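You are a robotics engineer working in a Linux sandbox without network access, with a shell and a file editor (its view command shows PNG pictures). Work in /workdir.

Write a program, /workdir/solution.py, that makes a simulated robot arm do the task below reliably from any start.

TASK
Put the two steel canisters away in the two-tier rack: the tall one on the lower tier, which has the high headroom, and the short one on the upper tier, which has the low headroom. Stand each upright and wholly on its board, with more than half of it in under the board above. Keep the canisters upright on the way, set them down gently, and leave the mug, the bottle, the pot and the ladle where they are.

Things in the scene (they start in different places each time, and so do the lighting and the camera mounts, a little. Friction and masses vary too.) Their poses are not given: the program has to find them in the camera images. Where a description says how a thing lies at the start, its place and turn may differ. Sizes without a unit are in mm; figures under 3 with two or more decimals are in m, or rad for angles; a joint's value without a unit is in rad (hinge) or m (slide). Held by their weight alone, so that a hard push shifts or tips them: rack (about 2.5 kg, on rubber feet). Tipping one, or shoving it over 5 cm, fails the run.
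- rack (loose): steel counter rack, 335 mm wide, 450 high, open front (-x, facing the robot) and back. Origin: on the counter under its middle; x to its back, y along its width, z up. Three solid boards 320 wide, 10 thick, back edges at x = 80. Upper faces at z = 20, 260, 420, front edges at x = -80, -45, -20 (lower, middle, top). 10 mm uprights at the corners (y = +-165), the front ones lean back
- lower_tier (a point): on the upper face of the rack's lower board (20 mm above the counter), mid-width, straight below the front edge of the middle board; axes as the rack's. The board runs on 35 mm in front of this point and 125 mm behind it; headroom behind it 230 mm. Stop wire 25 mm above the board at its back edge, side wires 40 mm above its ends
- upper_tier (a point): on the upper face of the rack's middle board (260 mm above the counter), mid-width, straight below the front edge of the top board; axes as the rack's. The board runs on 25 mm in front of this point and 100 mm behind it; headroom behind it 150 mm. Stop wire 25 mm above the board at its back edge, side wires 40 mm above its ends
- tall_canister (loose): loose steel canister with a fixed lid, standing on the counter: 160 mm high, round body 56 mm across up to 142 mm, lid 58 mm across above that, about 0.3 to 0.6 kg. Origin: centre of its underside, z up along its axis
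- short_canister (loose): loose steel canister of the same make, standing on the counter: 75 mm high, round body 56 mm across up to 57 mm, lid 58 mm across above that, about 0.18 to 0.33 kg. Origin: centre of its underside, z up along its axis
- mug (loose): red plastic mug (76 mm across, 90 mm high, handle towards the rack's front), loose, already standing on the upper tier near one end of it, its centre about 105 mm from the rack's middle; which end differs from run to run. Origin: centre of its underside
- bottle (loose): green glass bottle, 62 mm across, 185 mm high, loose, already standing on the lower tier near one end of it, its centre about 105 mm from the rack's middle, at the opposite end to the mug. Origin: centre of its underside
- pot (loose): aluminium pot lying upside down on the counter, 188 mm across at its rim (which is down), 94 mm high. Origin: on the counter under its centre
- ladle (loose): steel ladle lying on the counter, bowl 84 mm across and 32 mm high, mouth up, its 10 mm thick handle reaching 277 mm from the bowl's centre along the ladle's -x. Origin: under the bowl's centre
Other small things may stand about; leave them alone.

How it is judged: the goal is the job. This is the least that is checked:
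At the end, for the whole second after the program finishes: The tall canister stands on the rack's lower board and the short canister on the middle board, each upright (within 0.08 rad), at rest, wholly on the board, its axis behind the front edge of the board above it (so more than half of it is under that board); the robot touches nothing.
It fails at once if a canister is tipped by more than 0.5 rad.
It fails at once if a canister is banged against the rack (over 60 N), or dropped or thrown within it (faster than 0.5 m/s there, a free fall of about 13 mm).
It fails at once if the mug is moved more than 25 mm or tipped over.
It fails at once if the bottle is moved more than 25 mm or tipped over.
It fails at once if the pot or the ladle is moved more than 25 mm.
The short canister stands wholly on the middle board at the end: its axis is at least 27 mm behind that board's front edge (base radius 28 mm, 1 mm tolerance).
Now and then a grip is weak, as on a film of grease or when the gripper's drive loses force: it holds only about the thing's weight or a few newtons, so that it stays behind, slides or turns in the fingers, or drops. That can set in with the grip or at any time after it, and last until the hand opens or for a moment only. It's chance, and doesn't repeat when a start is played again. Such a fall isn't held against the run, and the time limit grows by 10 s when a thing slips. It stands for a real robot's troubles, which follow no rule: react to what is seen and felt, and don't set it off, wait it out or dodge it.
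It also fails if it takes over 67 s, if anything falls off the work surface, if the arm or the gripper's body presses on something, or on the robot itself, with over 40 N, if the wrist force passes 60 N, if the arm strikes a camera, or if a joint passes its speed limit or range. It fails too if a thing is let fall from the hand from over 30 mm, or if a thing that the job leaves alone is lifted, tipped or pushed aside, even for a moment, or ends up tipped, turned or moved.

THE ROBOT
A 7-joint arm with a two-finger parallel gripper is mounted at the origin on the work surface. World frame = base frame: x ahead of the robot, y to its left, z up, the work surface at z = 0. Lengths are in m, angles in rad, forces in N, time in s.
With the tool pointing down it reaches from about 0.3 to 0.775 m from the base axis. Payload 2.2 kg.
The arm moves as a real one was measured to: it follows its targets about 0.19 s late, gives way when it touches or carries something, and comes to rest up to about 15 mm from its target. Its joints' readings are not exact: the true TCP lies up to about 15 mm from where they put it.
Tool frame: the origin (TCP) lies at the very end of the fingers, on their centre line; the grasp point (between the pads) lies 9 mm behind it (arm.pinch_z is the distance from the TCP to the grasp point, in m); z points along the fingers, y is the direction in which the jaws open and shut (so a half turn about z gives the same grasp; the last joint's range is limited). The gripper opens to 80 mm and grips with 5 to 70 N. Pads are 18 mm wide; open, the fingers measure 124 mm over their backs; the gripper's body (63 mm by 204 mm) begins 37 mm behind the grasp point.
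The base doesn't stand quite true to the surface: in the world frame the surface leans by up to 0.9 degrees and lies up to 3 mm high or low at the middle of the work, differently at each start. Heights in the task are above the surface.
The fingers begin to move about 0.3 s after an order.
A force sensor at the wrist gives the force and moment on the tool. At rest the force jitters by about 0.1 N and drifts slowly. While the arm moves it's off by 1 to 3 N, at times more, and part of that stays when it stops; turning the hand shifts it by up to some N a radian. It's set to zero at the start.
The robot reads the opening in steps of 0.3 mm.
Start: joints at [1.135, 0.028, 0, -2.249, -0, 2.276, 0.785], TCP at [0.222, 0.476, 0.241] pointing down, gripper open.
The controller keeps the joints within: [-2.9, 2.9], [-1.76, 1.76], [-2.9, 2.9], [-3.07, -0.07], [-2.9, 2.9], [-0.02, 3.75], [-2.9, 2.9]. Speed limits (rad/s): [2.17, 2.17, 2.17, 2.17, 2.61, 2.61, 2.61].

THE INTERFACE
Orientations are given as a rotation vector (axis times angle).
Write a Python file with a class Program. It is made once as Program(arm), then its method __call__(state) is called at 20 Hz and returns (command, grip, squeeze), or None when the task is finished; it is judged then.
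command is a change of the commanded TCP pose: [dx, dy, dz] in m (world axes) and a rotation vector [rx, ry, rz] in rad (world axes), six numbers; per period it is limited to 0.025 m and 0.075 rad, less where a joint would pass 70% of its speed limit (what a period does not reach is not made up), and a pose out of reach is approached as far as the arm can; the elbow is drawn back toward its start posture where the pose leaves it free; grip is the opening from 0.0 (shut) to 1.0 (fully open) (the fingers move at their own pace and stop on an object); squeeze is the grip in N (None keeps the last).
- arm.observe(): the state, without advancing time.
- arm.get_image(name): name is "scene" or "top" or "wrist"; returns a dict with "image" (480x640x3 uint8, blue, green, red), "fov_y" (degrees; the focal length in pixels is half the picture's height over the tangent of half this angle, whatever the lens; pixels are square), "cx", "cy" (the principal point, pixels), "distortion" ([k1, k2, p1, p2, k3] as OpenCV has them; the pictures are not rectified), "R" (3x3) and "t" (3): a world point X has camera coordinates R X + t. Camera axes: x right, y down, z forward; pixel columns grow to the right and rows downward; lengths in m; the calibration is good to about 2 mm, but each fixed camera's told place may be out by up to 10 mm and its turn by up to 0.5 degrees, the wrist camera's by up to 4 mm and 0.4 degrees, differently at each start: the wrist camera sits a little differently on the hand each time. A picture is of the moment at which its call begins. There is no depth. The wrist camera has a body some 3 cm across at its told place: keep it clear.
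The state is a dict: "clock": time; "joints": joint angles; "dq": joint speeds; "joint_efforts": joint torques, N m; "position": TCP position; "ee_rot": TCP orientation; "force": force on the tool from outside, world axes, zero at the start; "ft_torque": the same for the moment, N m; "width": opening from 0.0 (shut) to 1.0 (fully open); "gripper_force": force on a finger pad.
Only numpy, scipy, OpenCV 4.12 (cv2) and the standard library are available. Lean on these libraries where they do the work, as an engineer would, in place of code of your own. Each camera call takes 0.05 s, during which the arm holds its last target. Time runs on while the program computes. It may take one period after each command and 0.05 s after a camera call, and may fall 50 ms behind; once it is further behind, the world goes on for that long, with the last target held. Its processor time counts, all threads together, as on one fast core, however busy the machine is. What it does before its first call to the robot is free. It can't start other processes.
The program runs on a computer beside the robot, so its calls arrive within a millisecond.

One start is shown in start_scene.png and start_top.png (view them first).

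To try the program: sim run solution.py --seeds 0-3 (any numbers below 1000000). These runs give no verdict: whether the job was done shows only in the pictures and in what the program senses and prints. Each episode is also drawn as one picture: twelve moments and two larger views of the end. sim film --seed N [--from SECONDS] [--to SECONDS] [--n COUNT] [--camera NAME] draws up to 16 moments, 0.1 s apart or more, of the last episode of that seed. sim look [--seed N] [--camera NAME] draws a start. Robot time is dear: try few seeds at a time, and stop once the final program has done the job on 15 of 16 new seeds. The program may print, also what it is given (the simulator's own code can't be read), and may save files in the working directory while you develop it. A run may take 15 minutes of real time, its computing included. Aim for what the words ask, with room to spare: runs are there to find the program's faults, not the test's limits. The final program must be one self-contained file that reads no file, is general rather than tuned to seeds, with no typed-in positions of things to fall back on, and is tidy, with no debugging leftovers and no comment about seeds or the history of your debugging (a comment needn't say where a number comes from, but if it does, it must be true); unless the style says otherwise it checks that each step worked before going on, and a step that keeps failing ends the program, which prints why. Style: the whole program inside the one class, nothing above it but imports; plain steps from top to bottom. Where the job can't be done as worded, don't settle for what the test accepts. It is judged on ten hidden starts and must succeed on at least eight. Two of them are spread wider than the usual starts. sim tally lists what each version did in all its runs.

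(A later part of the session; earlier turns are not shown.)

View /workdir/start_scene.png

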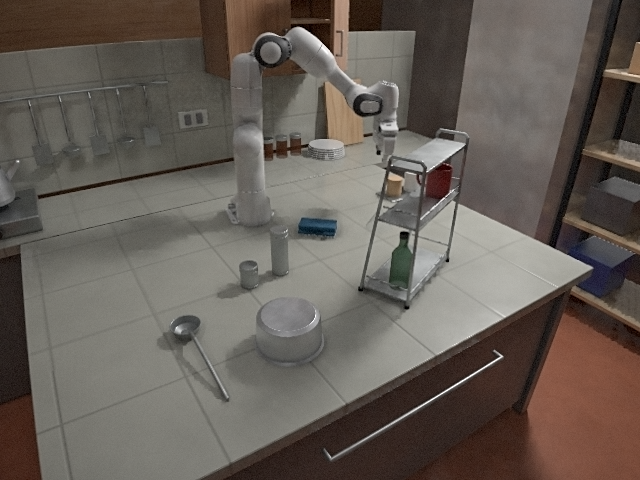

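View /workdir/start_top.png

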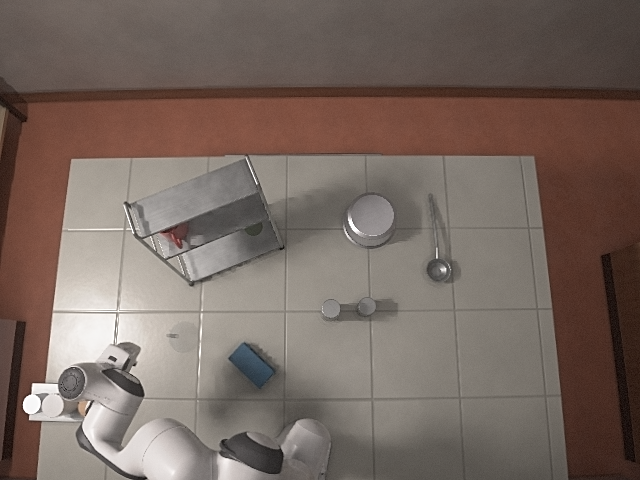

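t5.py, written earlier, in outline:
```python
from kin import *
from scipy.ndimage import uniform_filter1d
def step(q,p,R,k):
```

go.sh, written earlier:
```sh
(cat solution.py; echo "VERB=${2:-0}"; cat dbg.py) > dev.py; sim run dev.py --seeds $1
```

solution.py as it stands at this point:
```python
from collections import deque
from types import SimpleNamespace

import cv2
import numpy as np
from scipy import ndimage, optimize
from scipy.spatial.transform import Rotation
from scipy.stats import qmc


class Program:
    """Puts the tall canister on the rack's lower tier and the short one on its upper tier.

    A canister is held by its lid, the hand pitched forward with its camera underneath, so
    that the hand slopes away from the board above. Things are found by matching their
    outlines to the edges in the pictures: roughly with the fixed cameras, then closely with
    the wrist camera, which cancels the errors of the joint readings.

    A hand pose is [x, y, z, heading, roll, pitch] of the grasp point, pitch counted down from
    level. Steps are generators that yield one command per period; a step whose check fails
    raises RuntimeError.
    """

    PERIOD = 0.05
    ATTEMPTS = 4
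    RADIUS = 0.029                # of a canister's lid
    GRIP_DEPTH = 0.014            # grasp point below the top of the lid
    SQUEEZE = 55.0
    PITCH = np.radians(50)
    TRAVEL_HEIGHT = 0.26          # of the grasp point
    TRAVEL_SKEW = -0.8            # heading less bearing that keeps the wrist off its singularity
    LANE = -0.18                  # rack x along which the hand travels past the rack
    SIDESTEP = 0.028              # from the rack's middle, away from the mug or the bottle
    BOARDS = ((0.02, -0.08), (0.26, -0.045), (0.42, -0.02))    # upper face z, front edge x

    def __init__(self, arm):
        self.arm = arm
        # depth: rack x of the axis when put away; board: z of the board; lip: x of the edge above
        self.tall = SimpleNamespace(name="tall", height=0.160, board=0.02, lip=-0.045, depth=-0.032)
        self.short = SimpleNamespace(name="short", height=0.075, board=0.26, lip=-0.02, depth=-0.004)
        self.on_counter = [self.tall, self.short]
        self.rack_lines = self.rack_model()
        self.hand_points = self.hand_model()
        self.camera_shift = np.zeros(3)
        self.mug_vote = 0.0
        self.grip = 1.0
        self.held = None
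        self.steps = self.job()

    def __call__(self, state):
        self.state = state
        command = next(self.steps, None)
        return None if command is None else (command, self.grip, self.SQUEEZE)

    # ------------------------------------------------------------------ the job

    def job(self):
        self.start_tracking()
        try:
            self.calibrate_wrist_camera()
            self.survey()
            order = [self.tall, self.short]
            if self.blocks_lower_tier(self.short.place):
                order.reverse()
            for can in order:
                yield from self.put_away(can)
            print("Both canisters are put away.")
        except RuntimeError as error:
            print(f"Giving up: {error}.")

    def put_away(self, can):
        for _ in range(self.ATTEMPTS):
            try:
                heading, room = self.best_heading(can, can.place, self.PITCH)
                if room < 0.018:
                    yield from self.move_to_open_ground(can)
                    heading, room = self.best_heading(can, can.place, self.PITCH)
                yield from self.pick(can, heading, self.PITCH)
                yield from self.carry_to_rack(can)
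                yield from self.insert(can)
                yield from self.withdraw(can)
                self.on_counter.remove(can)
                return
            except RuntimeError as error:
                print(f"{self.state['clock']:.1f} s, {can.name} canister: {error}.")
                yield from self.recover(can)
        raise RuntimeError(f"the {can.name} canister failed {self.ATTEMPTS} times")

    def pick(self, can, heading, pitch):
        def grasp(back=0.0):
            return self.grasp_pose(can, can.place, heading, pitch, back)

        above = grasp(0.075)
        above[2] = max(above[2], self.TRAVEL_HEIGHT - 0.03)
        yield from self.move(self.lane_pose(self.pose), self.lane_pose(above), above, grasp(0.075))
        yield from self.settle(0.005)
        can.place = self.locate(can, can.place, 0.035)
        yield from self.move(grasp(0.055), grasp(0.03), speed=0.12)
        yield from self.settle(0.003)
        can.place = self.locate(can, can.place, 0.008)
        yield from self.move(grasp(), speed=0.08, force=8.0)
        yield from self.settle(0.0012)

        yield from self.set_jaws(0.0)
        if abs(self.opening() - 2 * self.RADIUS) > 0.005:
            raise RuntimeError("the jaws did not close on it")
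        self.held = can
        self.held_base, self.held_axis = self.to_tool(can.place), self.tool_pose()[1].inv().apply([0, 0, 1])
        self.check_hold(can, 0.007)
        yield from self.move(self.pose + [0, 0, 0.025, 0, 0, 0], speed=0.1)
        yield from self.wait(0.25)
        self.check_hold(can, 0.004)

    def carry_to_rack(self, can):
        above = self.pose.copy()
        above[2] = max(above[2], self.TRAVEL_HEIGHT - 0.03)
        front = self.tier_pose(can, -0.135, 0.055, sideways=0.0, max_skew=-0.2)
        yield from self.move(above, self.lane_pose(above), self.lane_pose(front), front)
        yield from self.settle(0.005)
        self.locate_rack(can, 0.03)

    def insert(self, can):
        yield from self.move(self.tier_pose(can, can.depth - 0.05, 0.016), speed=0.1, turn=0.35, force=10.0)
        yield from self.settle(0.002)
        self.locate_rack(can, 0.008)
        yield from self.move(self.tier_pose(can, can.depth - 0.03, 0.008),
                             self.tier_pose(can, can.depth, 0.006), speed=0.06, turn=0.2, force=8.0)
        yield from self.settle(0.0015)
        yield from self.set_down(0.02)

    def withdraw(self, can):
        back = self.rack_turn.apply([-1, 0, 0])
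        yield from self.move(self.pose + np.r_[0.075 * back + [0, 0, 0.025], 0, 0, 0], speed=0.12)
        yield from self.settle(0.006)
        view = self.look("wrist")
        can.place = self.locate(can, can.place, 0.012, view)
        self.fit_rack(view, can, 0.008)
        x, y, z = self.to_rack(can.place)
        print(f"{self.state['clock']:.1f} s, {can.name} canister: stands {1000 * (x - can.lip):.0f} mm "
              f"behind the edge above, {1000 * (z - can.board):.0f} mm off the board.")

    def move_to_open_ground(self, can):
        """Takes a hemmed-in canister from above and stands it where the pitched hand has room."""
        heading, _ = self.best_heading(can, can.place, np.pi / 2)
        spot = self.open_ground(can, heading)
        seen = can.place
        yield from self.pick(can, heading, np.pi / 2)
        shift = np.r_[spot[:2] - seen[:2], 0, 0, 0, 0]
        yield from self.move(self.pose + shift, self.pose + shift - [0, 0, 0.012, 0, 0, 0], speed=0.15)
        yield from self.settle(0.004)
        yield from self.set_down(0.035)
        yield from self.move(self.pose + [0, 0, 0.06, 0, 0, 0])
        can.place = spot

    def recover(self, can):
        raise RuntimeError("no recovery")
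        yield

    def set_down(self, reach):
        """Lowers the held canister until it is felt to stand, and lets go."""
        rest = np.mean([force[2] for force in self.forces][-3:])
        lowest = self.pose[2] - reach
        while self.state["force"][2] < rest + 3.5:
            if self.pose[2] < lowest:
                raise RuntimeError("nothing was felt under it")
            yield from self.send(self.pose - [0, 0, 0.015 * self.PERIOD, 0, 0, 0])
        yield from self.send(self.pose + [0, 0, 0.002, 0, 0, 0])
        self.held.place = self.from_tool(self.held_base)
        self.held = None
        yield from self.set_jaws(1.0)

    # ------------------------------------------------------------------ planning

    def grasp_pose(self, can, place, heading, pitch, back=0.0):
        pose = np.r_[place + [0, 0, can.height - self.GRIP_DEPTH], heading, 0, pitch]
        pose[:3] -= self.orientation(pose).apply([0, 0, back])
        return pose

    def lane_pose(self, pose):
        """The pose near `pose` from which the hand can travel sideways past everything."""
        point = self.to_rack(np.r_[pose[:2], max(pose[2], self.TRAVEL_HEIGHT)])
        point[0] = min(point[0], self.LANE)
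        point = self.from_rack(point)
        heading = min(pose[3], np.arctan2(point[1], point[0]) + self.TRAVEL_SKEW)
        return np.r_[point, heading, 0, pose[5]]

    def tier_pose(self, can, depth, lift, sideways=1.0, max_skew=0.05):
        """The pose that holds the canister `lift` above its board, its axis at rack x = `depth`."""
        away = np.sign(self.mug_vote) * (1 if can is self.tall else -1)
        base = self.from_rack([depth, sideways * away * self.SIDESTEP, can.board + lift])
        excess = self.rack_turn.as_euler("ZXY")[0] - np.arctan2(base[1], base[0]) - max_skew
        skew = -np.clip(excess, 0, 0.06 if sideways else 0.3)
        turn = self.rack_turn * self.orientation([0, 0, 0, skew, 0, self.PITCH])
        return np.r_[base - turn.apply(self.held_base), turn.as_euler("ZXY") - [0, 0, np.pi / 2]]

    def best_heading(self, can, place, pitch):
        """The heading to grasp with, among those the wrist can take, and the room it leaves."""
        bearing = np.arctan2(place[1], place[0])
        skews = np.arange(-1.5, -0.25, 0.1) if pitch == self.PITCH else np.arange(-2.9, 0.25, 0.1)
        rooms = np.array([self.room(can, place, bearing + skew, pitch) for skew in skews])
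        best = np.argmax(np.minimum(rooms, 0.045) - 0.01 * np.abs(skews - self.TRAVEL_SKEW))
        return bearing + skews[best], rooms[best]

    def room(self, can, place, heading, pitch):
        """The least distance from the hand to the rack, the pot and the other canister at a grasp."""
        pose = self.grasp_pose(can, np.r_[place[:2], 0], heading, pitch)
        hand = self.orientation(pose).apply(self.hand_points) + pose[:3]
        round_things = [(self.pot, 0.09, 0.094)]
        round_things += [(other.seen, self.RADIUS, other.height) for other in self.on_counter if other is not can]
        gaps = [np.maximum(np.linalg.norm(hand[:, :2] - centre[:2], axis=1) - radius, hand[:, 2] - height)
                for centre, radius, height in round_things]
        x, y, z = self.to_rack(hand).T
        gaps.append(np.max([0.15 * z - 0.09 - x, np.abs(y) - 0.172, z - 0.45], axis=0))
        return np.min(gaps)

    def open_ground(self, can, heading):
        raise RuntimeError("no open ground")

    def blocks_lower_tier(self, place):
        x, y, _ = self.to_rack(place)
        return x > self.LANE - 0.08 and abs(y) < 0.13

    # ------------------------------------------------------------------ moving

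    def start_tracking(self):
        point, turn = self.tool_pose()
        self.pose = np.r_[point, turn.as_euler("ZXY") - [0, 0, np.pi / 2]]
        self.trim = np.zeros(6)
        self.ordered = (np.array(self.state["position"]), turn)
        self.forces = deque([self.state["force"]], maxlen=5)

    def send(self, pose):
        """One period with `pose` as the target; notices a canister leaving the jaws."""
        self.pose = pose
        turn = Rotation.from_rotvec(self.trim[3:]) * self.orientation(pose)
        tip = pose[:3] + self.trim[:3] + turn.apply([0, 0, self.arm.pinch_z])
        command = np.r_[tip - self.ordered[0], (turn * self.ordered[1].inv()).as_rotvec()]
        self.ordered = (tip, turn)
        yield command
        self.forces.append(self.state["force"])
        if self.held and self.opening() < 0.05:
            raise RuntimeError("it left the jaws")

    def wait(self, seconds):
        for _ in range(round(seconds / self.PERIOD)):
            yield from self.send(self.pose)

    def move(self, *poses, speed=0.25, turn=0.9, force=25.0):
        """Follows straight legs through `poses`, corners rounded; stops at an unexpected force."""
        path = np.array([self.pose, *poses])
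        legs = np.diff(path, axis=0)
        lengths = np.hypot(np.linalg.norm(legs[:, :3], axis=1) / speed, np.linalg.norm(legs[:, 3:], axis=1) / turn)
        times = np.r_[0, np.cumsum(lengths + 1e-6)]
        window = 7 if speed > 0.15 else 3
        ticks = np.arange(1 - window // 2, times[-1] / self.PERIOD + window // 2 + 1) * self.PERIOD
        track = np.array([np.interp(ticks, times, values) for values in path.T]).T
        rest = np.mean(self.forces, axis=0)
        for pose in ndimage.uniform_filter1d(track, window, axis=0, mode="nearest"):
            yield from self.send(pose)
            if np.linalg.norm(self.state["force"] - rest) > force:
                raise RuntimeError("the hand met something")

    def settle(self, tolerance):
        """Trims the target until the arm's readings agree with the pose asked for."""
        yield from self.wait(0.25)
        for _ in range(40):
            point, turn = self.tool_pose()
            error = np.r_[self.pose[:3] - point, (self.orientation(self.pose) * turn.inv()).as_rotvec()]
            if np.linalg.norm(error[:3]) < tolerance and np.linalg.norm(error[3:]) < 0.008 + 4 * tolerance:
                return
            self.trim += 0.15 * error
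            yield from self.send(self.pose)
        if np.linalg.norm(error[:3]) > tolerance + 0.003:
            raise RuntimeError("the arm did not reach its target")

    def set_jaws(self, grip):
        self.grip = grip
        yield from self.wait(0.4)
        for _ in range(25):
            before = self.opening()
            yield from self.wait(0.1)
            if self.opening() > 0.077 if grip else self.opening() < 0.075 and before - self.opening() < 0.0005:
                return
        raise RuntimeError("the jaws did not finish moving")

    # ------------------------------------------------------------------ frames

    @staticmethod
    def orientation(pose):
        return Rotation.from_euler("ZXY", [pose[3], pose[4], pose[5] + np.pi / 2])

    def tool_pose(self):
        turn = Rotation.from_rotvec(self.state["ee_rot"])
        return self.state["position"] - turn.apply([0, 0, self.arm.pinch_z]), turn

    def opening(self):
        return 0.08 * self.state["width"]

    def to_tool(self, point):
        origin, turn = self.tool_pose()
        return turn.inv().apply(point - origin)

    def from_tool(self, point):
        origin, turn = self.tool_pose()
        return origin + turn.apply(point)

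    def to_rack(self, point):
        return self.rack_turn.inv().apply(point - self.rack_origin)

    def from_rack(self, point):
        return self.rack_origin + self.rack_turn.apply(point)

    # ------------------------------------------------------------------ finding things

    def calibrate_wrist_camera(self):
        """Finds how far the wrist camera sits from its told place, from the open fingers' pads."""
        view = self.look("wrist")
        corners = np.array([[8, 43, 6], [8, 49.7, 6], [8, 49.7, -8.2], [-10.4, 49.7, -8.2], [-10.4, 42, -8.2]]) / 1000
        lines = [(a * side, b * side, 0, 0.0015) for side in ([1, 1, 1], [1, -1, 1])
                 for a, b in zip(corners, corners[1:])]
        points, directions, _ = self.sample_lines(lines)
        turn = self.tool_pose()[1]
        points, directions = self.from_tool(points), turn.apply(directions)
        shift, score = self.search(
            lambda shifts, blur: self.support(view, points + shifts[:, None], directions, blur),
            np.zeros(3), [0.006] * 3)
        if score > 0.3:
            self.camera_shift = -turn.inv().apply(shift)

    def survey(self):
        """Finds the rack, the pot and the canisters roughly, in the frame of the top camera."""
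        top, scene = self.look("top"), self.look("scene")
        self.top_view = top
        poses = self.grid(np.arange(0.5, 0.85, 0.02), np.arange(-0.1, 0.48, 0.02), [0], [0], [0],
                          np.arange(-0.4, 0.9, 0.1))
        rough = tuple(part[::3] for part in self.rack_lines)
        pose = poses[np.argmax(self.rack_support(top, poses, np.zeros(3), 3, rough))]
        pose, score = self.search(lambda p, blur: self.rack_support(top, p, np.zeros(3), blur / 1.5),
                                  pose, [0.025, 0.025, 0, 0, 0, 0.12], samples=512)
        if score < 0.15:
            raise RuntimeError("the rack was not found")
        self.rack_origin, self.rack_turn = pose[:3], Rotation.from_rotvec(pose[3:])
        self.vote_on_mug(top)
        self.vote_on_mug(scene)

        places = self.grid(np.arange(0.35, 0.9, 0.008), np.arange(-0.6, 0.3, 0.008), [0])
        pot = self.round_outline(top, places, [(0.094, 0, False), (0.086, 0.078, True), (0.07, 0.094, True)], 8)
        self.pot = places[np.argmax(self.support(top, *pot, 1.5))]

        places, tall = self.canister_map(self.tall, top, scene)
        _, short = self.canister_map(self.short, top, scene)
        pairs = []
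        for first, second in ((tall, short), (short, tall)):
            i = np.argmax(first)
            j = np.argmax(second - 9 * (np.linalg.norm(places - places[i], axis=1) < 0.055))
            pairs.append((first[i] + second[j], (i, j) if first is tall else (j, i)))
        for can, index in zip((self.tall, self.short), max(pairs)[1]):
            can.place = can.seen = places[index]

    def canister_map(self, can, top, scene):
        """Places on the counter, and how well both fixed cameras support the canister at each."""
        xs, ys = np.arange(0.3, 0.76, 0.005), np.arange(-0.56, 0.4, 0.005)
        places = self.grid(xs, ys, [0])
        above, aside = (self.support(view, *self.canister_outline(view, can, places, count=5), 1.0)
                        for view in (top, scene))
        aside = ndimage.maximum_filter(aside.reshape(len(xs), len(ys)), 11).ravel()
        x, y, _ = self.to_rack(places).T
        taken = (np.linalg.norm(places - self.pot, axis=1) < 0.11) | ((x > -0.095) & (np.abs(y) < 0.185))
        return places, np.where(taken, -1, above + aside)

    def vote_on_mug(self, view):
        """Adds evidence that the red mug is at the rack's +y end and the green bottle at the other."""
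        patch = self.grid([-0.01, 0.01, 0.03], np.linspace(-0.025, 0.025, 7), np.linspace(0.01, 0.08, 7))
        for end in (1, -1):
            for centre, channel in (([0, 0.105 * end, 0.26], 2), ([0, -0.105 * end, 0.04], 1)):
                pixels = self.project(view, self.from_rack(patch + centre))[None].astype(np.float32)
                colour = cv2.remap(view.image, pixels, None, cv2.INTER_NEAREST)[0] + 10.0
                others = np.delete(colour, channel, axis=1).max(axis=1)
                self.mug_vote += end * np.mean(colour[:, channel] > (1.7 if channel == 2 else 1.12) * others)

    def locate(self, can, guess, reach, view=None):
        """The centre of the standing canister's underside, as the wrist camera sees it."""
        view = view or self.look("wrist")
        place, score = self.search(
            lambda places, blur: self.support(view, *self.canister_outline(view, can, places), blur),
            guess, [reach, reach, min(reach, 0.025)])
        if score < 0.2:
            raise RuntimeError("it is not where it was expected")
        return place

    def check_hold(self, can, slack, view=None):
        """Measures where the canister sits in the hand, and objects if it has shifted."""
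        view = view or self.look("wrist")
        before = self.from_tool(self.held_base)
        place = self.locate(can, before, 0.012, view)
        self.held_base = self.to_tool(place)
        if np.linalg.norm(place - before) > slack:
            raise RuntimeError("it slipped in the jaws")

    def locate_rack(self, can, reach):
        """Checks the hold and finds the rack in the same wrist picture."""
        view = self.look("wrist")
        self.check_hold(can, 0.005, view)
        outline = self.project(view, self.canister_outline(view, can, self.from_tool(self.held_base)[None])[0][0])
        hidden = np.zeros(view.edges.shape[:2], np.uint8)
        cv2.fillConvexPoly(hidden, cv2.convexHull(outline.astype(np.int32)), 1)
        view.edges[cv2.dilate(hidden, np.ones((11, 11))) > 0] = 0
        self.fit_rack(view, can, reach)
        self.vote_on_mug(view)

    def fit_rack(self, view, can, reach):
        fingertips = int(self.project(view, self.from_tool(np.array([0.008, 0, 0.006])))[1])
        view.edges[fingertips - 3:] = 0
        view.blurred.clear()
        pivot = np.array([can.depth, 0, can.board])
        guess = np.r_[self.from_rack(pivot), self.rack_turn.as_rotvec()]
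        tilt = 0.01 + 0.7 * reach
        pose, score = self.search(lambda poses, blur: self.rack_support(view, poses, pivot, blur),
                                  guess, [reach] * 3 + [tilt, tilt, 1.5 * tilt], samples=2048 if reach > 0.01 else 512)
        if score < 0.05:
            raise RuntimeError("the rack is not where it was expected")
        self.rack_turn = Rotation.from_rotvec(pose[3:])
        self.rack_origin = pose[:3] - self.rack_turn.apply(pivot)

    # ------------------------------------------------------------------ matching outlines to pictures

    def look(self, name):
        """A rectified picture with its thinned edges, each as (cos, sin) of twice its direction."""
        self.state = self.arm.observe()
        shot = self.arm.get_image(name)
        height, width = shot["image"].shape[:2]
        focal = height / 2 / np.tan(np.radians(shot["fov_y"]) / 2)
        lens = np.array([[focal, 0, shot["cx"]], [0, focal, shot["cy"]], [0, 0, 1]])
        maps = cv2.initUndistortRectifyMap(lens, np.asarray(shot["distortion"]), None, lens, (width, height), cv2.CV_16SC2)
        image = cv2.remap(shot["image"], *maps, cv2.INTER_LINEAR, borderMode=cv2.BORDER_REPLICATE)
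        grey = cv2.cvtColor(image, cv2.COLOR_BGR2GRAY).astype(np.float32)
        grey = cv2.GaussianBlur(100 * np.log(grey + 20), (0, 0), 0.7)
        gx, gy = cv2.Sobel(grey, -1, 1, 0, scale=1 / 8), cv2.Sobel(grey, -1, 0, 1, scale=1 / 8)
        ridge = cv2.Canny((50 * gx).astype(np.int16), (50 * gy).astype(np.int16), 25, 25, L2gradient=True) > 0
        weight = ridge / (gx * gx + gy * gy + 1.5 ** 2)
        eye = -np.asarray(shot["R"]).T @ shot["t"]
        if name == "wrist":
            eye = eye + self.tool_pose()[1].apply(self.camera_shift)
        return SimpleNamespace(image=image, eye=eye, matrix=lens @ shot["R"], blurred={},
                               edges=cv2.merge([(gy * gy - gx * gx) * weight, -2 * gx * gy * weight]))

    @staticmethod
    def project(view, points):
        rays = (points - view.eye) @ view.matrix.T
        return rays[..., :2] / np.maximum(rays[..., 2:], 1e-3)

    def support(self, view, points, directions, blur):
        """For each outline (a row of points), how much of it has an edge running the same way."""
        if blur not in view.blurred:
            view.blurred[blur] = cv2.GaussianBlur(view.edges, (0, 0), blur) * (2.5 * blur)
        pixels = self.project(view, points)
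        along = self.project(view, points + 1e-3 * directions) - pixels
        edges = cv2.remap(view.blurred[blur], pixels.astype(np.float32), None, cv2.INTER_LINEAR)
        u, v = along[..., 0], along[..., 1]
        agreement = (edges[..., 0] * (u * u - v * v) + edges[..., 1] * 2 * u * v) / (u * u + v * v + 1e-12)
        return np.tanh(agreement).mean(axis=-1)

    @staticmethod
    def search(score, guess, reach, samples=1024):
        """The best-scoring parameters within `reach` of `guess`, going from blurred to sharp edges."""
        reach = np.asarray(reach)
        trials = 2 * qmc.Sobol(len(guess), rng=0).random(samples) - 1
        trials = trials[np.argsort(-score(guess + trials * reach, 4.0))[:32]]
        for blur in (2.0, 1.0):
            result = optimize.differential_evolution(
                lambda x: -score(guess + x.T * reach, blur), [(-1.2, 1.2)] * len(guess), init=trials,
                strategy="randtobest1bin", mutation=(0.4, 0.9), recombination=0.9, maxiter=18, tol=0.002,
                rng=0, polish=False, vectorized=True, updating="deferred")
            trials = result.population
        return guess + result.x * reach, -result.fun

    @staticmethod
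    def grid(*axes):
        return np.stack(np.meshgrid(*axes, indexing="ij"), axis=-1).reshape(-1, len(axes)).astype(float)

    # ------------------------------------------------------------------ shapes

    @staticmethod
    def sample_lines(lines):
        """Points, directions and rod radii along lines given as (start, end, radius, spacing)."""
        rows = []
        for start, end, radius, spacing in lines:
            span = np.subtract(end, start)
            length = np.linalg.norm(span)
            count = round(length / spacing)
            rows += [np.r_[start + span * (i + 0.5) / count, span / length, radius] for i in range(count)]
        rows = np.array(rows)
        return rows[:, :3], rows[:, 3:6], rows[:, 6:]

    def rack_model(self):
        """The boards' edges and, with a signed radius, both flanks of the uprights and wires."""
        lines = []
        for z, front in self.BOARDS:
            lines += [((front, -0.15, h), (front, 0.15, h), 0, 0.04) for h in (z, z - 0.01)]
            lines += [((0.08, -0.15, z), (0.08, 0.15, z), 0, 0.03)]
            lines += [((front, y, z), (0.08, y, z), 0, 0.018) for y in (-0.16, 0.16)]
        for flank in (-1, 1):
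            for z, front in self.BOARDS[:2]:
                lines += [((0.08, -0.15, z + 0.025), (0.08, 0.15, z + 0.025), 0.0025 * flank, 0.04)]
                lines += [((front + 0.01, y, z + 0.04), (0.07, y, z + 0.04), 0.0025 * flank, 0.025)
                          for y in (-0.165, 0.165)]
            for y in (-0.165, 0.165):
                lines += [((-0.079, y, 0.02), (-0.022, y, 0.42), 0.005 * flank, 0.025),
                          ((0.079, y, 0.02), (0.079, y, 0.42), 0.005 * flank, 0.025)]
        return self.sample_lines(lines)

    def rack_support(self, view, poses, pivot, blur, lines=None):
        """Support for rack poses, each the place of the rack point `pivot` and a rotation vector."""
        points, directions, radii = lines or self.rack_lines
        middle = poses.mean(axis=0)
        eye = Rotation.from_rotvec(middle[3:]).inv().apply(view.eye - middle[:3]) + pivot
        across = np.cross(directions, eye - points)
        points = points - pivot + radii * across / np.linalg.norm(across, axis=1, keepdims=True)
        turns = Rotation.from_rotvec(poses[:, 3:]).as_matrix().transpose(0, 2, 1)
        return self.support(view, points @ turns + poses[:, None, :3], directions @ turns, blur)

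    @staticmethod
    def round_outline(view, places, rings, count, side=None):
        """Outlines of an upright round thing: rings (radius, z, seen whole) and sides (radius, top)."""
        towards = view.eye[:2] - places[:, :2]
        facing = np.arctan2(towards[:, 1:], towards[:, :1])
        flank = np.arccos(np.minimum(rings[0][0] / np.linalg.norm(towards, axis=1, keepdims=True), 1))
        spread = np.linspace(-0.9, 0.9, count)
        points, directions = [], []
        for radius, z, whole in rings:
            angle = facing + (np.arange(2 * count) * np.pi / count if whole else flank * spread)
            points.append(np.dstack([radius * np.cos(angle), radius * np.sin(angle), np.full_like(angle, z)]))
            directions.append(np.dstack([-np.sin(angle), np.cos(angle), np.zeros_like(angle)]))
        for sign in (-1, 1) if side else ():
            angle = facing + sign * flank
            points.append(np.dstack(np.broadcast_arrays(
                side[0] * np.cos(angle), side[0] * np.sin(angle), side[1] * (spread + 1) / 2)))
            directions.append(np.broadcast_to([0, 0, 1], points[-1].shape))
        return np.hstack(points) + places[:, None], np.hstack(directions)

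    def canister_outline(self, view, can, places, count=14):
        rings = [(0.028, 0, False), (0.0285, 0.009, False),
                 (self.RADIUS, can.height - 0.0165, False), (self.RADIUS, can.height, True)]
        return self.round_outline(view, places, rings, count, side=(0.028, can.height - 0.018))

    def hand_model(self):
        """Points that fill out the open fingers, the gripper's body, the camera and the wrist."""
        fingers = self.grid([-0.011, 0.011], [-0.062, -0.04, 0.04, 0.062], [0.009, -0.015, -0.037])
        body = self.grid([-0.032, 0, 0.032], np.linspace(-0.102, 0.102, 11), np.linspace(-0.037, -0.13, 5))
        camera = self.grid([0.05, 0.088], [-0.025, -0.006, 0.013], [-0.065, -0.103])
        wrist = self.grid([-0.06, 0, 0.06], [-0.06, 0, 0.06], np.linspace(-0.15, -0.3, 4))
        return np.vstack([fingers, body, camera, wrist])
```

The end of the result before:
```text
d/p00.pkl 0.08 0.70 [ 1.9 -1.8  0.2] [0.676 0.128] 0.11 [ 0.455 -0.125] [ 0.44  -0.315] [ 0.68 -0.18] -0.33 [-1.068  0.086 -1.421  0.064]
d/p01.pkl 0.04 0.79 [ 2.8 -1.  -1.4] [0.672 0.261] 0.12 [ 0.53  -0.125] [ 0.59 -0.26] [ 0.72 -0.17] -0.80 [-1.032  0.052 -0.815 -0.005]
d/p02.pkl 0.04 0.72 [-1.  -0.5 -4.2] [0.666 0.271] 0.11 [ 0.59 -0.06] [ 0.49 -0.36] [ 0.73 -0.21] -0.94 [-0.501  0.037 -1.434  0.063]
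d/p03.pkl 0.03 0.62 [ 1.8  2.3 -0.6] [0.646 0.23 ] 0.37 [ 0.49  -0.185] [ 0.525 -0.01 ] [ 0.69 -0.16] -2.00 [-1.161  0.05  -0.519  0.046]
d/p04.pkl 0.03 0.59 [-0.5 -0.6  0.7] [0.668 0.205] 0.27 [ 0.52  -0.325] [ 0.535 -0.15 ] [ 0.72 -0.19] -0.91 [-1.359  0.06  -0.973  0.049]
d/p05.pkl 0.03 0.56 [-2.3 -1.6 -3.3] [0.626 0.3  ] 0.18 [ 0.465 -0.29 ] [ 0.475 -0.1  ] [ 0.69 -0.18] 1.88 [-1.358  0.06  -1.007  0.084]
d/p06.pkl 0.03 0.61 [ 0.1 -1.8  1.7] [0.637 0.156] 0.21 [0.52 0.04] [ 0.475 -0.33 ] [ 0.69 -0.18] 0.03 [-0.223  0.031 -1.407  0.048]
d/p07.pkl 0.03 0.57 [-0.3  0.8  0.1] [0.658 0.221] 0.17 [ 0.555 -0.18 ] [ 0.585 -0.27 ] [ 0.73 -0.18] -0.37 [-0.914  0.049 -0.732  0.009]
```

```bash
cd /workdir; bash go.sh 0 1
```

```text
seed 0: ran (11.59 s, 0.59 s of it while the program computed)
  peaks (forces smoothed over 0.04 s; joint_speed as a share of its limit): {'wrist_N': 3.26, 'joint_speed': 0.7}
  printed:
     0.0 job/calibrate_wrist_camera sc 0.53 d [ 0.9 -2.5  0.2] 0.04s
     0.1 survey/survey sc 0.30 d [ -3.6 -12.    0.    0.    0.    8.5] 0.05s
    rack [0.676 0.128 0.   ] 0.11 tall [ 0.455 -0.125] short [ 0.44  -0.315] pot [ 0.678 -0.176] vote -0.29
    10.3 s, tall canister: the arm did not reach its target.
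    Giving up: no recovery.
    log r000 q5min -2.00 q6max 3.75 q4min -3.00 q7min -0.60 |q3| 2.13 vote -0.3
seed 0 drawn, picture: /workdir/pics/film_10_0.png
1 run
```

```bash
cd /workdir; cat > lg.py <<'E'
import pickle,sys,numpy as np
from solution import *
np.set_printoptions(precision=2,suppress=True,linewidth=200)
log=pickle.load(open('d/r%03d.pkl'%int(sys.argv[1]),'rb'))[0];a,b,k=map(float,sys.argv[2:5])
for st,pose,trim,n in [l for l in log if a<=l[0]['clock']<=b][::int(k)]:
    R=Rotation.from_rotvec(st['ee_rot']);g=st['position']-R.apply([0,0,.0088])
    print('%.2f'%st['clock'],st['joints'],(pose[:4]*1e3).round().astype(int),'e',((g-pose[:3])*1e3).round(1),'tr',(trim[:3]*1e3).round().astype(int),'F',st['force'].round(1),'%.1f %.0f'%(st['width']*80,st['gripper_force']),n)
E
python3 lg.py 0 0 12 6
```

```text
0.00 [ 1.13  0.03 -0.   -2.25  0.    2.28  0.79] [  222   476   252 -2008] e [-0.1  0.2 -1.3] tr [0 0 0] F [0. 0. 0.] 80.0 0 pick/move
1.04 [ 1.13  0.03 -0.   -2.25 -0.    2.29  0.79] [  227   462   260 -1985] e [-3.7 14.5 -8.3] tr [0 0 0] F [-0.2  0.5  0.2] 80.0 0 pick/move
1.34 [ 1.13 -0.04 -0.02 -2.38  0.    2.52  0.73] [  237   438   260 -1943] e [ 0.6 34.9 -4. ] tr [0 0 0] F [-0.2  0.9 -0.3] 80.0 0 pick/move
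1.64 [ 1.15 -0.15 -0.09 -2.61  0.16  2.89  0.5 ] [  246   413   260 -1901] e [ 3.4 31.  -3.3] tr [0 0 0] F [ 0.3 -0.   1.5] 80.0 0 pick/move
1.94 [ 1.5  -0.22 -0.42 -2.74  0.49  3.16  0.12] [  255   388   260 -1859] e [ 1.9 30.4  1.5] tr [0 0 0] F [ 0.2 -0.4  0.3] 80.0 0 pick/move
2.24 [ 1.93 -0.33 -0.86 -2.8   0.53  3.38 -0.03] [  265   363   260 -1817] e [ 2.9 44.  12.4] tr [0 0 0] F [-0.5 -0.   1.2] 80.0 0 pick/move
2.54 [ 2.2  -0.58 -1.28 -2.9   0.27  3.67 -0.11] [  274   338   260 -1776] e [ 8.5 41.6 10.9] tr [0 0 0] F [-1.  -0.8  1.4] 80.0 0 pick/move
2.84 [ 2.19 -0.87 -1.52 -2.97 -0.01  3.74 -0.26] [  283   313   260 -1734] e [ 3.  39.3  0.8] tr [0 0 0] F [-0.7 -0.3  1.3] 80.0 0 pick/move
3.14 [ 2.07 -1.2  -1.77 -3.   -0.3   3.66 -0.48] [  293   288   260 -1692] e [  2.6  34.2 -12.9] tr [0 0 0] F [-0.7 -0.9  1.4] 80.0 0 pick/move
3.44 [ 1.82 -1.54 -2.01 -2.99 -0.62  3.39 -0.58] [  302   263   260 -1650] e [ -3.7  30.6 -15.7] tr [0 0 0] F [-0.8 -1.7  0.5] 80.0 0 pick/move
3.74 [ 1.81 -1.71 -2.09 -2.89 -1.13  3.39 -0.19] [  311   238   260 -1608] e [ 4.4 49.3 26.8] tr [0 0 0] F [-0.8 -1.4  1.5] 80.0 0 pick/move
4.04 [ 1.89 -1.71 -2.12 -2.71 -1.64  3.53  0.34] [  321   213   260 -1566] e [12.1 63.3 36. ] tr [0 0 0] F [-0.5 -1.5  2.6] 80.0 0 pick/move
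4.34 [ 1.98 -1.71 -2.12 -2.54 -1.98  3.74  0.74] [  330   188   260 -1524] e [ 6.3 71.  40.3] tr [0 0 0] F [-0.4 -2.  -1. ] 80.0 0 pick/move
4.64 [ 1.91 -1.74 -2.02 -2.61 -1.99  3.75  0.86] [  339   163   260 -1482] e [-13.5  73.3 100.1] tr [0 0 0] F [ 0.2 -1.7  1.1] 80.0 0 pick/move
4.94 [ 1.81 -1.74 -1.91 -2.73 -1.88  3.75  0.93] [  349   139   260 -1440] e [-37.9  65.3 165.8] tr [0 0 0] F [ 0.  -1.7  1.8] 80.0 0 pick/move
5.24 [ 1.71 -1.75 -1.77 -2.83 -1.74  3.75  1.02] [  358   114   260 -1398] e [-58.8  54.2 225.2] tr [0 0 0] F [-0.2 -2.7  1.3] 80.0 0 pick/move
5.54 [ 1.62 -1.75 -1.61 -2.86 -1.6   3.75  1.19] [  367    89   260 -1357] e [-68.3  39.8 278.3] tr [0 0 0] F [-0.2 -2.1  1.5] 80.0 0 pick/move
5.84 [ 1.59 -1.75 -1.43 -2.81 -1.46  3.75  1.38] [  377    64   260 -1315] e [-64.1  26.8 329. ] tr [0 0 0] F [ 0.3 -2.5  0.8] 80.0 0 pick/move
6.14 [ 1.6  -1.75 -1.29 -2.72 -1.32  3.75  1.55] [  386    39   260 -1273] e [-46.5   7.2 378.7] tr [0 0 0] F [-0.5 -2.1  1.2] 80.0 0 pick/move
6.44 [ 1.64 -1.75 -1.17 -2.61 -1.17  3.75  1.67] [  396    14   260 -1231] e [-26.2 -12.8 424.7] tr [0 0 0] F [-0.3 -2.1  0.2] 80.0 0 pick/move
6.74 [ 1.69 -1.75 -1.06 -2.5  -0.99  3.75  1.73] [  405   -11   260 -1189] e [ -5.5 -36.3 463.8] tr [0 0 0] F [ 0.1 -2.4  0.9] 80.0 0 pick/move
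7.04 [ 1.74 -1.75 -0.96 -2.4  -0.77  3.75  1.76] [  414   -36   260 -1147] e [ 13.8 -63.3 494.6] tr [0 0 0] F [ 0.4 -2.6  0.8] 80.0 0 pick/move
7.34 [ 1.78 -1.75 -0.86 -2.3  -0.52  3.75  1.75] [  424   -61   260 -1105] e [ 31.2 -92.8 517.2] tr [0 0 0] F [ 1.4 -2.7  0.2] 80.0 0 pick/move
7.64 [ 1.83 -1.75 -0.75 -2.19 -0.24  3.75  1.68] [  431   -80   244 -1072] e [  49.5 -128.5  546.4] tr [0 0 0] F [ 0.4 -2.4 -0. ] 80.0 0 pick/move
7.94 [ 1.82 -1.75 -0.76 -2.13 -0.2   3.75  1.76] [  432   -83   205 -1068] e [  70.6 -162.4  569.7] tr [0 0 0] F [ 0.2 -1.7  0.4] 80.0 0 pick/move
8.24 [ 1.74 -1.75 -0.88 -2.15 -0.34  3.75  1.96] [  432   -83   203 -1068] e [  78.9 -173.   540.1] tr [0 0 0] F [ 0.6 -2.3 -0.9] 80.0 0 pick/settle/wait
8.54 [ 1.69 -1.75 -0.91 -2.16 -0.3   3.75  1.98] [  432   -83   203 -1068] e [  86.7 -187.8  518.4] tr [ -72  159 -481] F [ 1.  -0.2  1.1] 80.0 0 pick/settle
8.84 [ 1.41 -1.75 -1.09 -2.25 -0.05  3.75  2.02] [  432   -83   203 -1068] e [  87.  -273.   395.9] tr [-156  372 -886] F [ 0.9 -3.6 -4.4] 80.0 0 pick/settle
9.14 [ 1.17 -1.65 -1.26 -2.42 -0.12  3.75  2.32] [  432   -83   203 -1068] e [  55.2 -265.4  332.9] tr [ -214   623 -1206] F [ 1.1 -2.1  0.7] 80.0 0 pick/settle
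9.44 [ 0.91 -1.37 -1.35 -2.66 -0.01  3.75  2.7 ] [  432   -83   203 -1068] e [  17.1 -231.3  251.7] tr [ -247   841 -1463] F [-0.7 -1.5  0.4] 80.0 0 pick/settle
9.74 [ 0.73 -1.09 -1.19 -2.82  0.46  3.75  2.83] [  432   -83   203 -1068] e [ -20.1 -193.8  181.4] tr [ -240  1032 -1650] F [-1.4 -1.3 -1.5] 80.0 0 pick/settle
10.04 [ 0.74 -0.87 -0.98 -2.83  1.01  3.75  2.85] [  432   -83   203 -1068] e [ -31.7 -140.6  132. ] tr [ -216  1179 -1787] F [-1.4 -0.2 -1.1] 80.0 0 pick/settle
```

```bash
cd /workdir; python3 - <<'E'
s=open('solution.py').read()
def rep(a,b):
    global s
    assert s.count(a)==1,a
    s=s.replace(a,b)
rep('''np.r_[point, turn.as_euler("ZXY") - [0, 0, np.pi / 2]]''','np.r_[point, self.angles(turn)]')
rep('''turn.as_euler("ZXY") - [0, 0, np.pi / 2]]''','self.angles(turn)]')
rep('''    def tool_pose(self):''','''    @staticmethod
    def angles(turn):
        return (turn * Rotation.from_euler("Y", -np.pi / 2)).as_euler("ZXY")

    def tool_pose(self):''')
rep('self.move(self.lane_pose(self.pose), self.lane_pose(above), above, grasp(0.075))','self.move(*self.route(self.pose, above), above, grasp(0.075))')
rep('self.move(above, self.lane_pose(above), self.lane_pose(front), front)','self.move(above, *self.route(above, front), front)')
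rep('''    def lane_pose(self, pose):''','''    def route(self, start, end):
        """Poses that swing the hand round the base from near `start` to near `end`."""
        start, end = self.lane_pose(start), self.lane_pose(end)
        poses = np.linspace(start, end, 5)
        reach = np.linspace(np.linalg.norm(start[:2]), np.linalg.norm(end[:2]), 5)
        poses[:, :2] *= (reach / np.linalg.norm(poses[:, :2], axis=1))[:, None]
        return [self.lane_pose(pose) for pose in poses]

    def lane_pose(self, pose):''')
rep('''            self.trim += 0.15 * error
''','''            self.trim = np.clip(self.trim + 0.15 * error, -self.TRIM_LIMIT, self.TRIM_LIMIT)
''')
rep('''    BOARDS =''','''    TRIM_LIMIT = np.array([0.05, 0.05, 0.05, 0.15, 0.15, 0.15])
    BOARDS =''')
rep('''        raise RuntimeError("no open ground")
''','''        """The nearest bare spot with room both for this grasp from above and for a pitched one."""
        spots = self.grid(np.arange(0.4, 0.6, 0.025), np.arange(-0.35, 0.1, 0.025), [0])
        disc = self.grid(*[np.linspace(-0.045, 0.045, 15)] * 2, [0])
        pixels = self.project(self.top_view, spots[:, None] + disc).astype(np.float32)
        edges = cv2.remap(np.linalg.norm(self.top_view.edges, axis=2), pixels, None, cv2.INTER_LINEAR)
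        cost = np.linalg.norm(spots - can.seen, axis=1) + 2 * edges.mean(axis=1)
        for spot in spots[np.argsort(cost)]:
            if (0.44 < np.linalg.norm(spot) < 0.6 and not self.blocks_lower_tier(spot)
                    and self.room(can, spot, heading, np.pi / 2) > 0.012
                    and self.room(can, spot, np.arctan2(spot[1], spot[0]) + self.TRAVEL_SKEW, self.PITCH) > 0.035):
                return spot
        raise RuntimeError("there is no open ground to move it to")
''')
open('solution.py','w').write(s)
E
cat > fake.py <<'E'
# kinematic-only harness: emulated controller, perception replaced by the truth
import sys,io,contextlib
from t5 import *
from solution import *
from collections import deque
from multiprocessing import Pool
def scene(seed,wide):
    g=np.random.default_rng(seed);w=1.5 if wide else 1
    U=lambda c,h:c+g.uniform(-h,h)*w
    while 1:
        rk=np.array([U(.65,.03),U(.22,.09),0]);yaw=U(.26,.18);pot=np.array([U(.70,.03),U(-.18,.03),0])
        c=[np.array([U(.52,.08),U(-.16,.2),0]) for i in range(2)];R=Ro.from_euler('z',yaw)
        ok=np.linalg.norm(c[0]-c[1])>.085
        for p in c:
            x,y,_=R.inv().apply(p-rk);ok&=np.linalg.norm(p-pot)>.14 and not(x>-.13 and abs(y)<.21)
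        if ok: return rk,R,pot,c,g.choice([-1,1])
class Arm: pinch_z=.0088
class F(Program):
    def calibrate_wrist_camera(s): pass
    def survey(s):
        s.rack_origin,s.rack_turn,s.pot,c,s.mug_vote=s.sc
        for can,p in zip((s.tall,s.short),c): can.place=can.seen=p.copy();can.true=p.copy()
        s.top_view=SimpleNamespace(edges=np.zeros((480,640,2),np.float32),eye=np.array([0,0,-1.]),matrix=np.eye(3))
    def locate(s,can,guess,reach,view=None): s.extra+=.15;return can.true.copy()
    def look(s,n): s.extra+=.07
    def check_hold(s,*a,**k): s.extra+=.15
    def locate_rack(s,*a): s.extra+=.4
    def fit_rack(s,*a): s.extra+=.1
def episode(a):
    seed,wide=a;p=F(Arm());p.sc=scene(seed,wide);p.extra=1.
    qc=Q0.copy();hist=deque([qc]*3,maxlen=3);q=qc.copy();w=1;gr=deque([1]*6,maxlen=6);held=None;Fz=0
    T,_=fk(qc);pc,Rc=T[:3,3].copy(),T[:3,:3].copy();Q=[];sp=0;room=(1,'');err=0;out=io.StringIO();staged=0
    for i in range(1800):
        T,Fr=fk(q);st=dict(clock=i*.05+p.extra,joints=q,position=T[:3,3],ee_rot=Ro.from_matrix(T[:3,:3]).as_rotvec(),width=w,force=np.array([0,0,Fz]),gripper_force=55.*(w<.73))
        with contextlib.redirect_stdout(out): r=p(st)
        if r is None: break
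        g=p.steps;names=[]
        while g is not None and g.gi_frame is not None: names.append(g.gi_code.co_name);g=g.gi_yieldfrom
        staged|='move_to_open_ground' in names
        c,grip,_=r;gr.append(grip);w=min(1,w+.06) if gr[0] else max(.725,w-.06)
        pc=pc+c[:3];Rc=Ro.from_rotvec(c[3:]).as_matrix()@Rc
        qn,e=step(qc,pc,Rc,.06);s=(np.abs(qn-qc)*20/VM).max();sp=max(sp,s)
        qc=qc+(qn-qc)*min(1,.7/max(s,1e-9));Tc,_=fk(qc);err+=np.linalg.norm(Tc[:3,3]-pc);pc,Rc=Tc[:3,3].copy(),Tc[:3,:3].copy()
        hist.append(qc);q=q+.45*(hist[0]-q);Q.append(q);Fz=0
        if p.held:
            p.held.true=p.from_tool(p.held_base);x,y,z=p.to_rack(p.held.true)
            Fz=max(0,((p.held.board if x>-.08 and abs(y)<.16 else 0)-z)*1500)
        hand=p.from_tool(p.hand_points);n='/'.join(names[2:4])
        gaps=[np.maximum(np.linalg.norm(hand[:,:2]-o.true[:2],axis=1)-.029,hand[:,2]-o.height).min() for o in p.on_counter if np.linalg.norm(p.to_tool(o.true+[0,0,o.height]))>.085]
        gaps.append(np.maximum(np.linalg.norm(hand[:,:2]-p.pot[:2],axis=1)-.09,hand[:,2]-.094).min())
        x,y,z=p.to_rack(hand).T
        if not {'insert','withdraw'}&set(names): gaps.append(np.max([0.15*z-0.085-x,np.abs(y)-0.17,z-0.45],axis=0).min())
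        if p.held: gaps+=[max(np.linalg.norm((o.true-p.held.true)[:2])-.058,p.held.true[2]-o.height) for o in p.on_counter if o is not p.held]
        room=min(room,(min(gaps),n))
    Q=np.array(Q);rk,R,pot,c,_=p.sc
    return '%d t%.0f st%d sp%.2f lost%.0f m%.2f q3 %.1f room %.0f %s dl%.2f r%.2f %s %s %s'%(seed,st['clock'],staged,sp,err*1e3,np.minimum(Q-LO,HI-Q).min(),abs(Q[:,2]).max(),room[0]*1e3,room[1],R.as_rotvec()[2]-np.arctan2(rk[1],rk[0]),np.linalg.norm(rk),c[0][:2],c[1][:2],'' if 'Both' in out.getvalue() and 'canister: the' not in out.getvalue() else out.getvalue())
if __name__=='__main__':
    for r in Pool(4).map(episode,[(i,i>=100) for i in range(int(sys.argv[1]),int(sys.argv[2]))]): print(r)
E
export OMP_NUM_THREADS=1; python3 fake.py 0 24; python3 fake.py 100 124
```

```text
0 t35 st0 sp0.48 lost0 m0.58 q3 0.3 room 23 pick/move dl-0.31 r0.73 [ 0.56 -0.29] [ 0.58 -0.14] 
1 t33 st0 sp0.41 lost0 m0.48 q3 0.2 room 35 pick/move dl-0.30 r0.72 [ 0.51 -0.03] [ 0.51 -0.14] 
2 t36 st0 sp1.13 lost11 m0.20 q3 0.5 room 3 pick/move dl0.09 r0.66 [ 0.56 -0.28] [ 0.45 -0.25] 
3 t33 st0 sp1.29 lost17 m0.05 q3 0.5 room 27 pick/move dl0.10 r0.65 [ 0.51 -0.17] [ 0.47 -0.07] 
4 t36 st0 sp1.21 lost16 m0.08 q3 0.7 room 20 pick/move dl0.16 r0.65 [ 0.56 -0.34] [ 0.59 -0.15] 
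5 t36 st0 sp0.55 lost0 m0.57 q3 0.3 room 35 pick/move dl-0.13 r0.72 [ 0.5 -0.2] [ 0.45 -0.34] 
6 t44 st1 sp0.73 lost0 m0.36 q3 0.3 room 32 move_to_open_ground/pick dl0.01 r0.70 [ 0.52 -0.06] [ 0.53 -0.32] 
7 t35 st0 sp0.54 lost0 m0.50 q3 0.3 room 28 pick/move dl-0.06 r0.72 [ 0.58 -0.36] [ 0.57 -0.04] 
8 t36 st0 sp0.45 lost0 m0.55 q3 0.3 room 35 pick/move dl-0.25 r0.71 [ 0.5  -0.18] [ 0.5  -0.32] 
9 t36 st0 sp0.66 lost0 m0.31 q3 0.3 room 24 pick/move dl0.03 r0.70 [ 0.59 -0.02] [ 0.59 -0.35] 
10 t33 st0 sp0.59 lost0 m0.36 q3 0.3 room 35 pick/move dl-0.19 r0.73 [0.57 0.01] [ 0.46 -0.06] 
11 t34 st0 sp0.66 lost0 m0.34 q3 0.3 room 18 pick/move dl-0.04 r0.67 [ 0.59 -0.33] [0.46 0.02] 
12 t32 st0 sp0.42 lost0 m0.33 q3 0.3 room 26 carry_to_rack/move dl-0.29 r0.70 [ 0.48 -0.09] [ 0.46 -0.  ] 
13 t35 st0 sp0.54 lost0 m0.50 q3 0.3 room 19 pick/move dl-0.15 r0.70 [ 0.53 -0.07] [ 0.6  -0.35] 
14 t34 st0 sp0.71 lost0 m0.31 q3 0.3 room 35 pick/move dl0.05 r0.70 [ 0.53 -0.06] [ 0.55 -0.17] 
15 t34 st0 sp0.76 lost3 m0.37 q3 0.3 room 35 pick/move dl-0.19 r0.72 [ 0.46 -0.07] [ 0.5  -0.18] 
16 t43 st1 sp0.62 lost0 m0.29 q3 0.3 room 35 move_to_open_ground/pick dl-0.19 r0.69 [ 0.44 -0.01] [ 0.58 -0.34] 
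17 t34 st0 sp0.80 lost4 m0.40 q3 0.3 room 31 pick/move dl0.05 r0.69 [ 0.5  -0.19] [ 0.54 -0.07] 
18 t45 st1 sp1.05 lost7 m0.25 q3 0.4 room 14 move_to_open_ground/pick dl0.06 r0.65 [ 0.59 -0.35] [ 0.56 -0.09] 
19 t46 st1 sp0.50 lost0 m0.41 q3 0.3 room 32 move_to_open_ground/pick dl-0.25 r0.71 [ 0.55 -0.05] [ 0.53 -0.24] 
20 t44 st1 sp0.65 lost0 m0.45 q3 0.3 room 24 move_to_open_ground/pick dl-0.20 r0.67 [ 0.45 -0.32] [ 0.6  -0.08] 
21 t35 st0 sp0.88 lost4 m0.35 q3 0.4 room 30 pick/move dl0.08 r0.68 [ 0.58 -0.08] [ 0.48 -0.29] 
22 t34 st0 sp0.48 lost0 m0.39 q3 0.3 room 35 pick/move dl-0.25 r0.70 [ 0.47 -0.04] [ 0.51 -0.32] 
23 t34 st0 sp0.47 lost0 m0.40 q3 0.3 room 30 pick/move dl-0.23 r0.71 [ 0.58 -0.28] [ 0.47 -0.07] 
100 t33 st0 sp2.91 lost20 m0.01 q3 1.0 room 32 pick/move dl0.22 r0.71 [0.48 0.06] [ 0.59 -0.05] 
101 t41 st1 sp0.65 lost0 m0.33 q3 0.2 room 7 move_to_open_ground/pick dl0.00 r0.69 [0.46 0.04] [ 0.6  -0.06] 
102 t36 st0 sp0.70 lost0 m0.21 q3 0.4 room 35 pick/move dl0.08 r0.72 [ 0.41 -0.01] [ 0.54 -0.38] 
103 t45 st1 sp0.78 lost1 m0.31 q3 0.4 room 29 pick/move dl-0.15 r0.62 [ 0.46 -0.18] [ 0.55 -0.31] 
104 t33 st0 sp0.55 lost0 m0.47 q3 0.3 room 23 carry_to_rack/move dl-0.27 r0.73 [ 0.58 -0.02] [ 0.5  -0.07] 
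105 t32 st0 sp0.42 lost0 m0.33 q3 0.2 room 35 pick/move dl-0.45 r0.75 [0.45 0.07] [ 0.53 -0.09] 
106 t37 st0 sp0.68 lost0 m0.33 q3 0.4 room 28 pick/move dl-0.37 r0.66 [ 0.47 -0.43] [ 0.57 -0.22] 
107 t45 st1 sp0.65 lost0 m0.37 q3 0.3 room 33 move_to_open_ground/pick dl-0.05 r0.70 [ 0.42 -0.21] [ 0.64 -0.36] 
108 t37 st0 sp0.65 lost0 m0.39 q3 0.3 room 19 pick/move dl-0.04 r0.70 [ 0.64 -0.35] [ 0.48 -0.33] 
109 t37 st0 sp0.62 lost0 m0.49 q3 0.3 room 35 pick/move dl-0.05 r0.72 [ 0.45 -0.37] [ 0.52 -0.13] 
110 t34 st0 sp0.72 lost0 m0.23 q3 0.4 room 25 pick/move dl0.16 r0.69 [ 0.6  -0.23] [ 0.55 -0.12] 
111 t44 st1 sp1.20 lost14 m0.01 q3 0.5 room 31 move_to_open_ground/move dl0.06 r0.63 [0.43 0.02] [ 0.63 -0.31] 
112 t35 st0 sp0.76 lost3 m0.42 q3 0.3 room 29 pick/set_jaws dl-0.05 r0.69 [0.52 0.04] [ 0.46 -0.27] 
113 t43 st1 sp0.65 lost0 m0.31 q3 0.2 room 12 move_to_open_ground/pick dl0.01 r0.70 [ 0.47 -0.02] [0.6  0.02] 
114 t33 st0 sp1.13 lost12 m0.28 q3 0.3 room 28 pick/move dl0.04 r0.68 [ 0.55 -0.2 ] [0.52 0.08] 
115 t35 st0 sp0.55 lost0 m0.28 q3 0.3 room 35 pick/move dl-0.07 r0.71 [ 0.43 -0.08] [ 0.5  -0.33] 
116 t37 st0 sp2.59 lost33 m0.01 q3 2.1 room 20 pick/move dl0.23 r0.67 [ 0.6 -0.4] [ 0.4  -0.26] 
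117 t34 st0 sp0.78 lost2 m0.29 q3 0.4 room 32 pick/move dl0.13 r0.70 [ 0.47 -0.04] [ 0.49 -0.35] 
118 t33 st0 sp0.70 lost0 m0.10 q3 0.4 room 18 pick/move dl0.20 r0.70 [0.42 0.08] [ 0.54 -0.24] 
119 t42 st0 sp5.53 lost72 m0.01 q3 2.0 room 26 pick/move dl0.29 r0.70 [ 0.55 -0.24] [ 0.43 -0.35] 
120 t32 st0 sp0.80 lost1 m0.41 q3 0.3 room 31 pick/move dl-0.02 r0.69 [ 0.54 -0.13] [0.49 0.13] 
121 t46 st1 sp0.68 lost0 m0.50 q3 0.3 room 28 pick/move dl-0.10 r0.68 [ 0.6 -0.1] [ 0.57 -0.31] 
122 t31 st0 sp0.81 lost1 m0.24 q3 0.3 room 34 carry_to_rack/move dl0.00 r0.69 [0.52 0.  ] [0.42 0.08] 
123 t46 st1 sp0.52 lost0 m0.61 q3 0.3 room 32 move_to_open_ground/pick dl-0.19 r0.72 [ 0.58 -0.08] [ 0.62 -0.32] 
/workdir/t5.py:17: RuntimeWarning: divide by zero encountered in scalar divide
  q=q+d*min(1,.2/np.abs(d).max())
/workdir/t5.py:17: RuntimeWarning: divide by zero encountered in scalar divide
  q=q+d*min(1,.2/np.abs(d).max())
/workdir/t5.py:17: RuntimeWarning: divide by zero encountered in scalar divide
  q=q+d*min(1,.2/np.abs(d).max())
```

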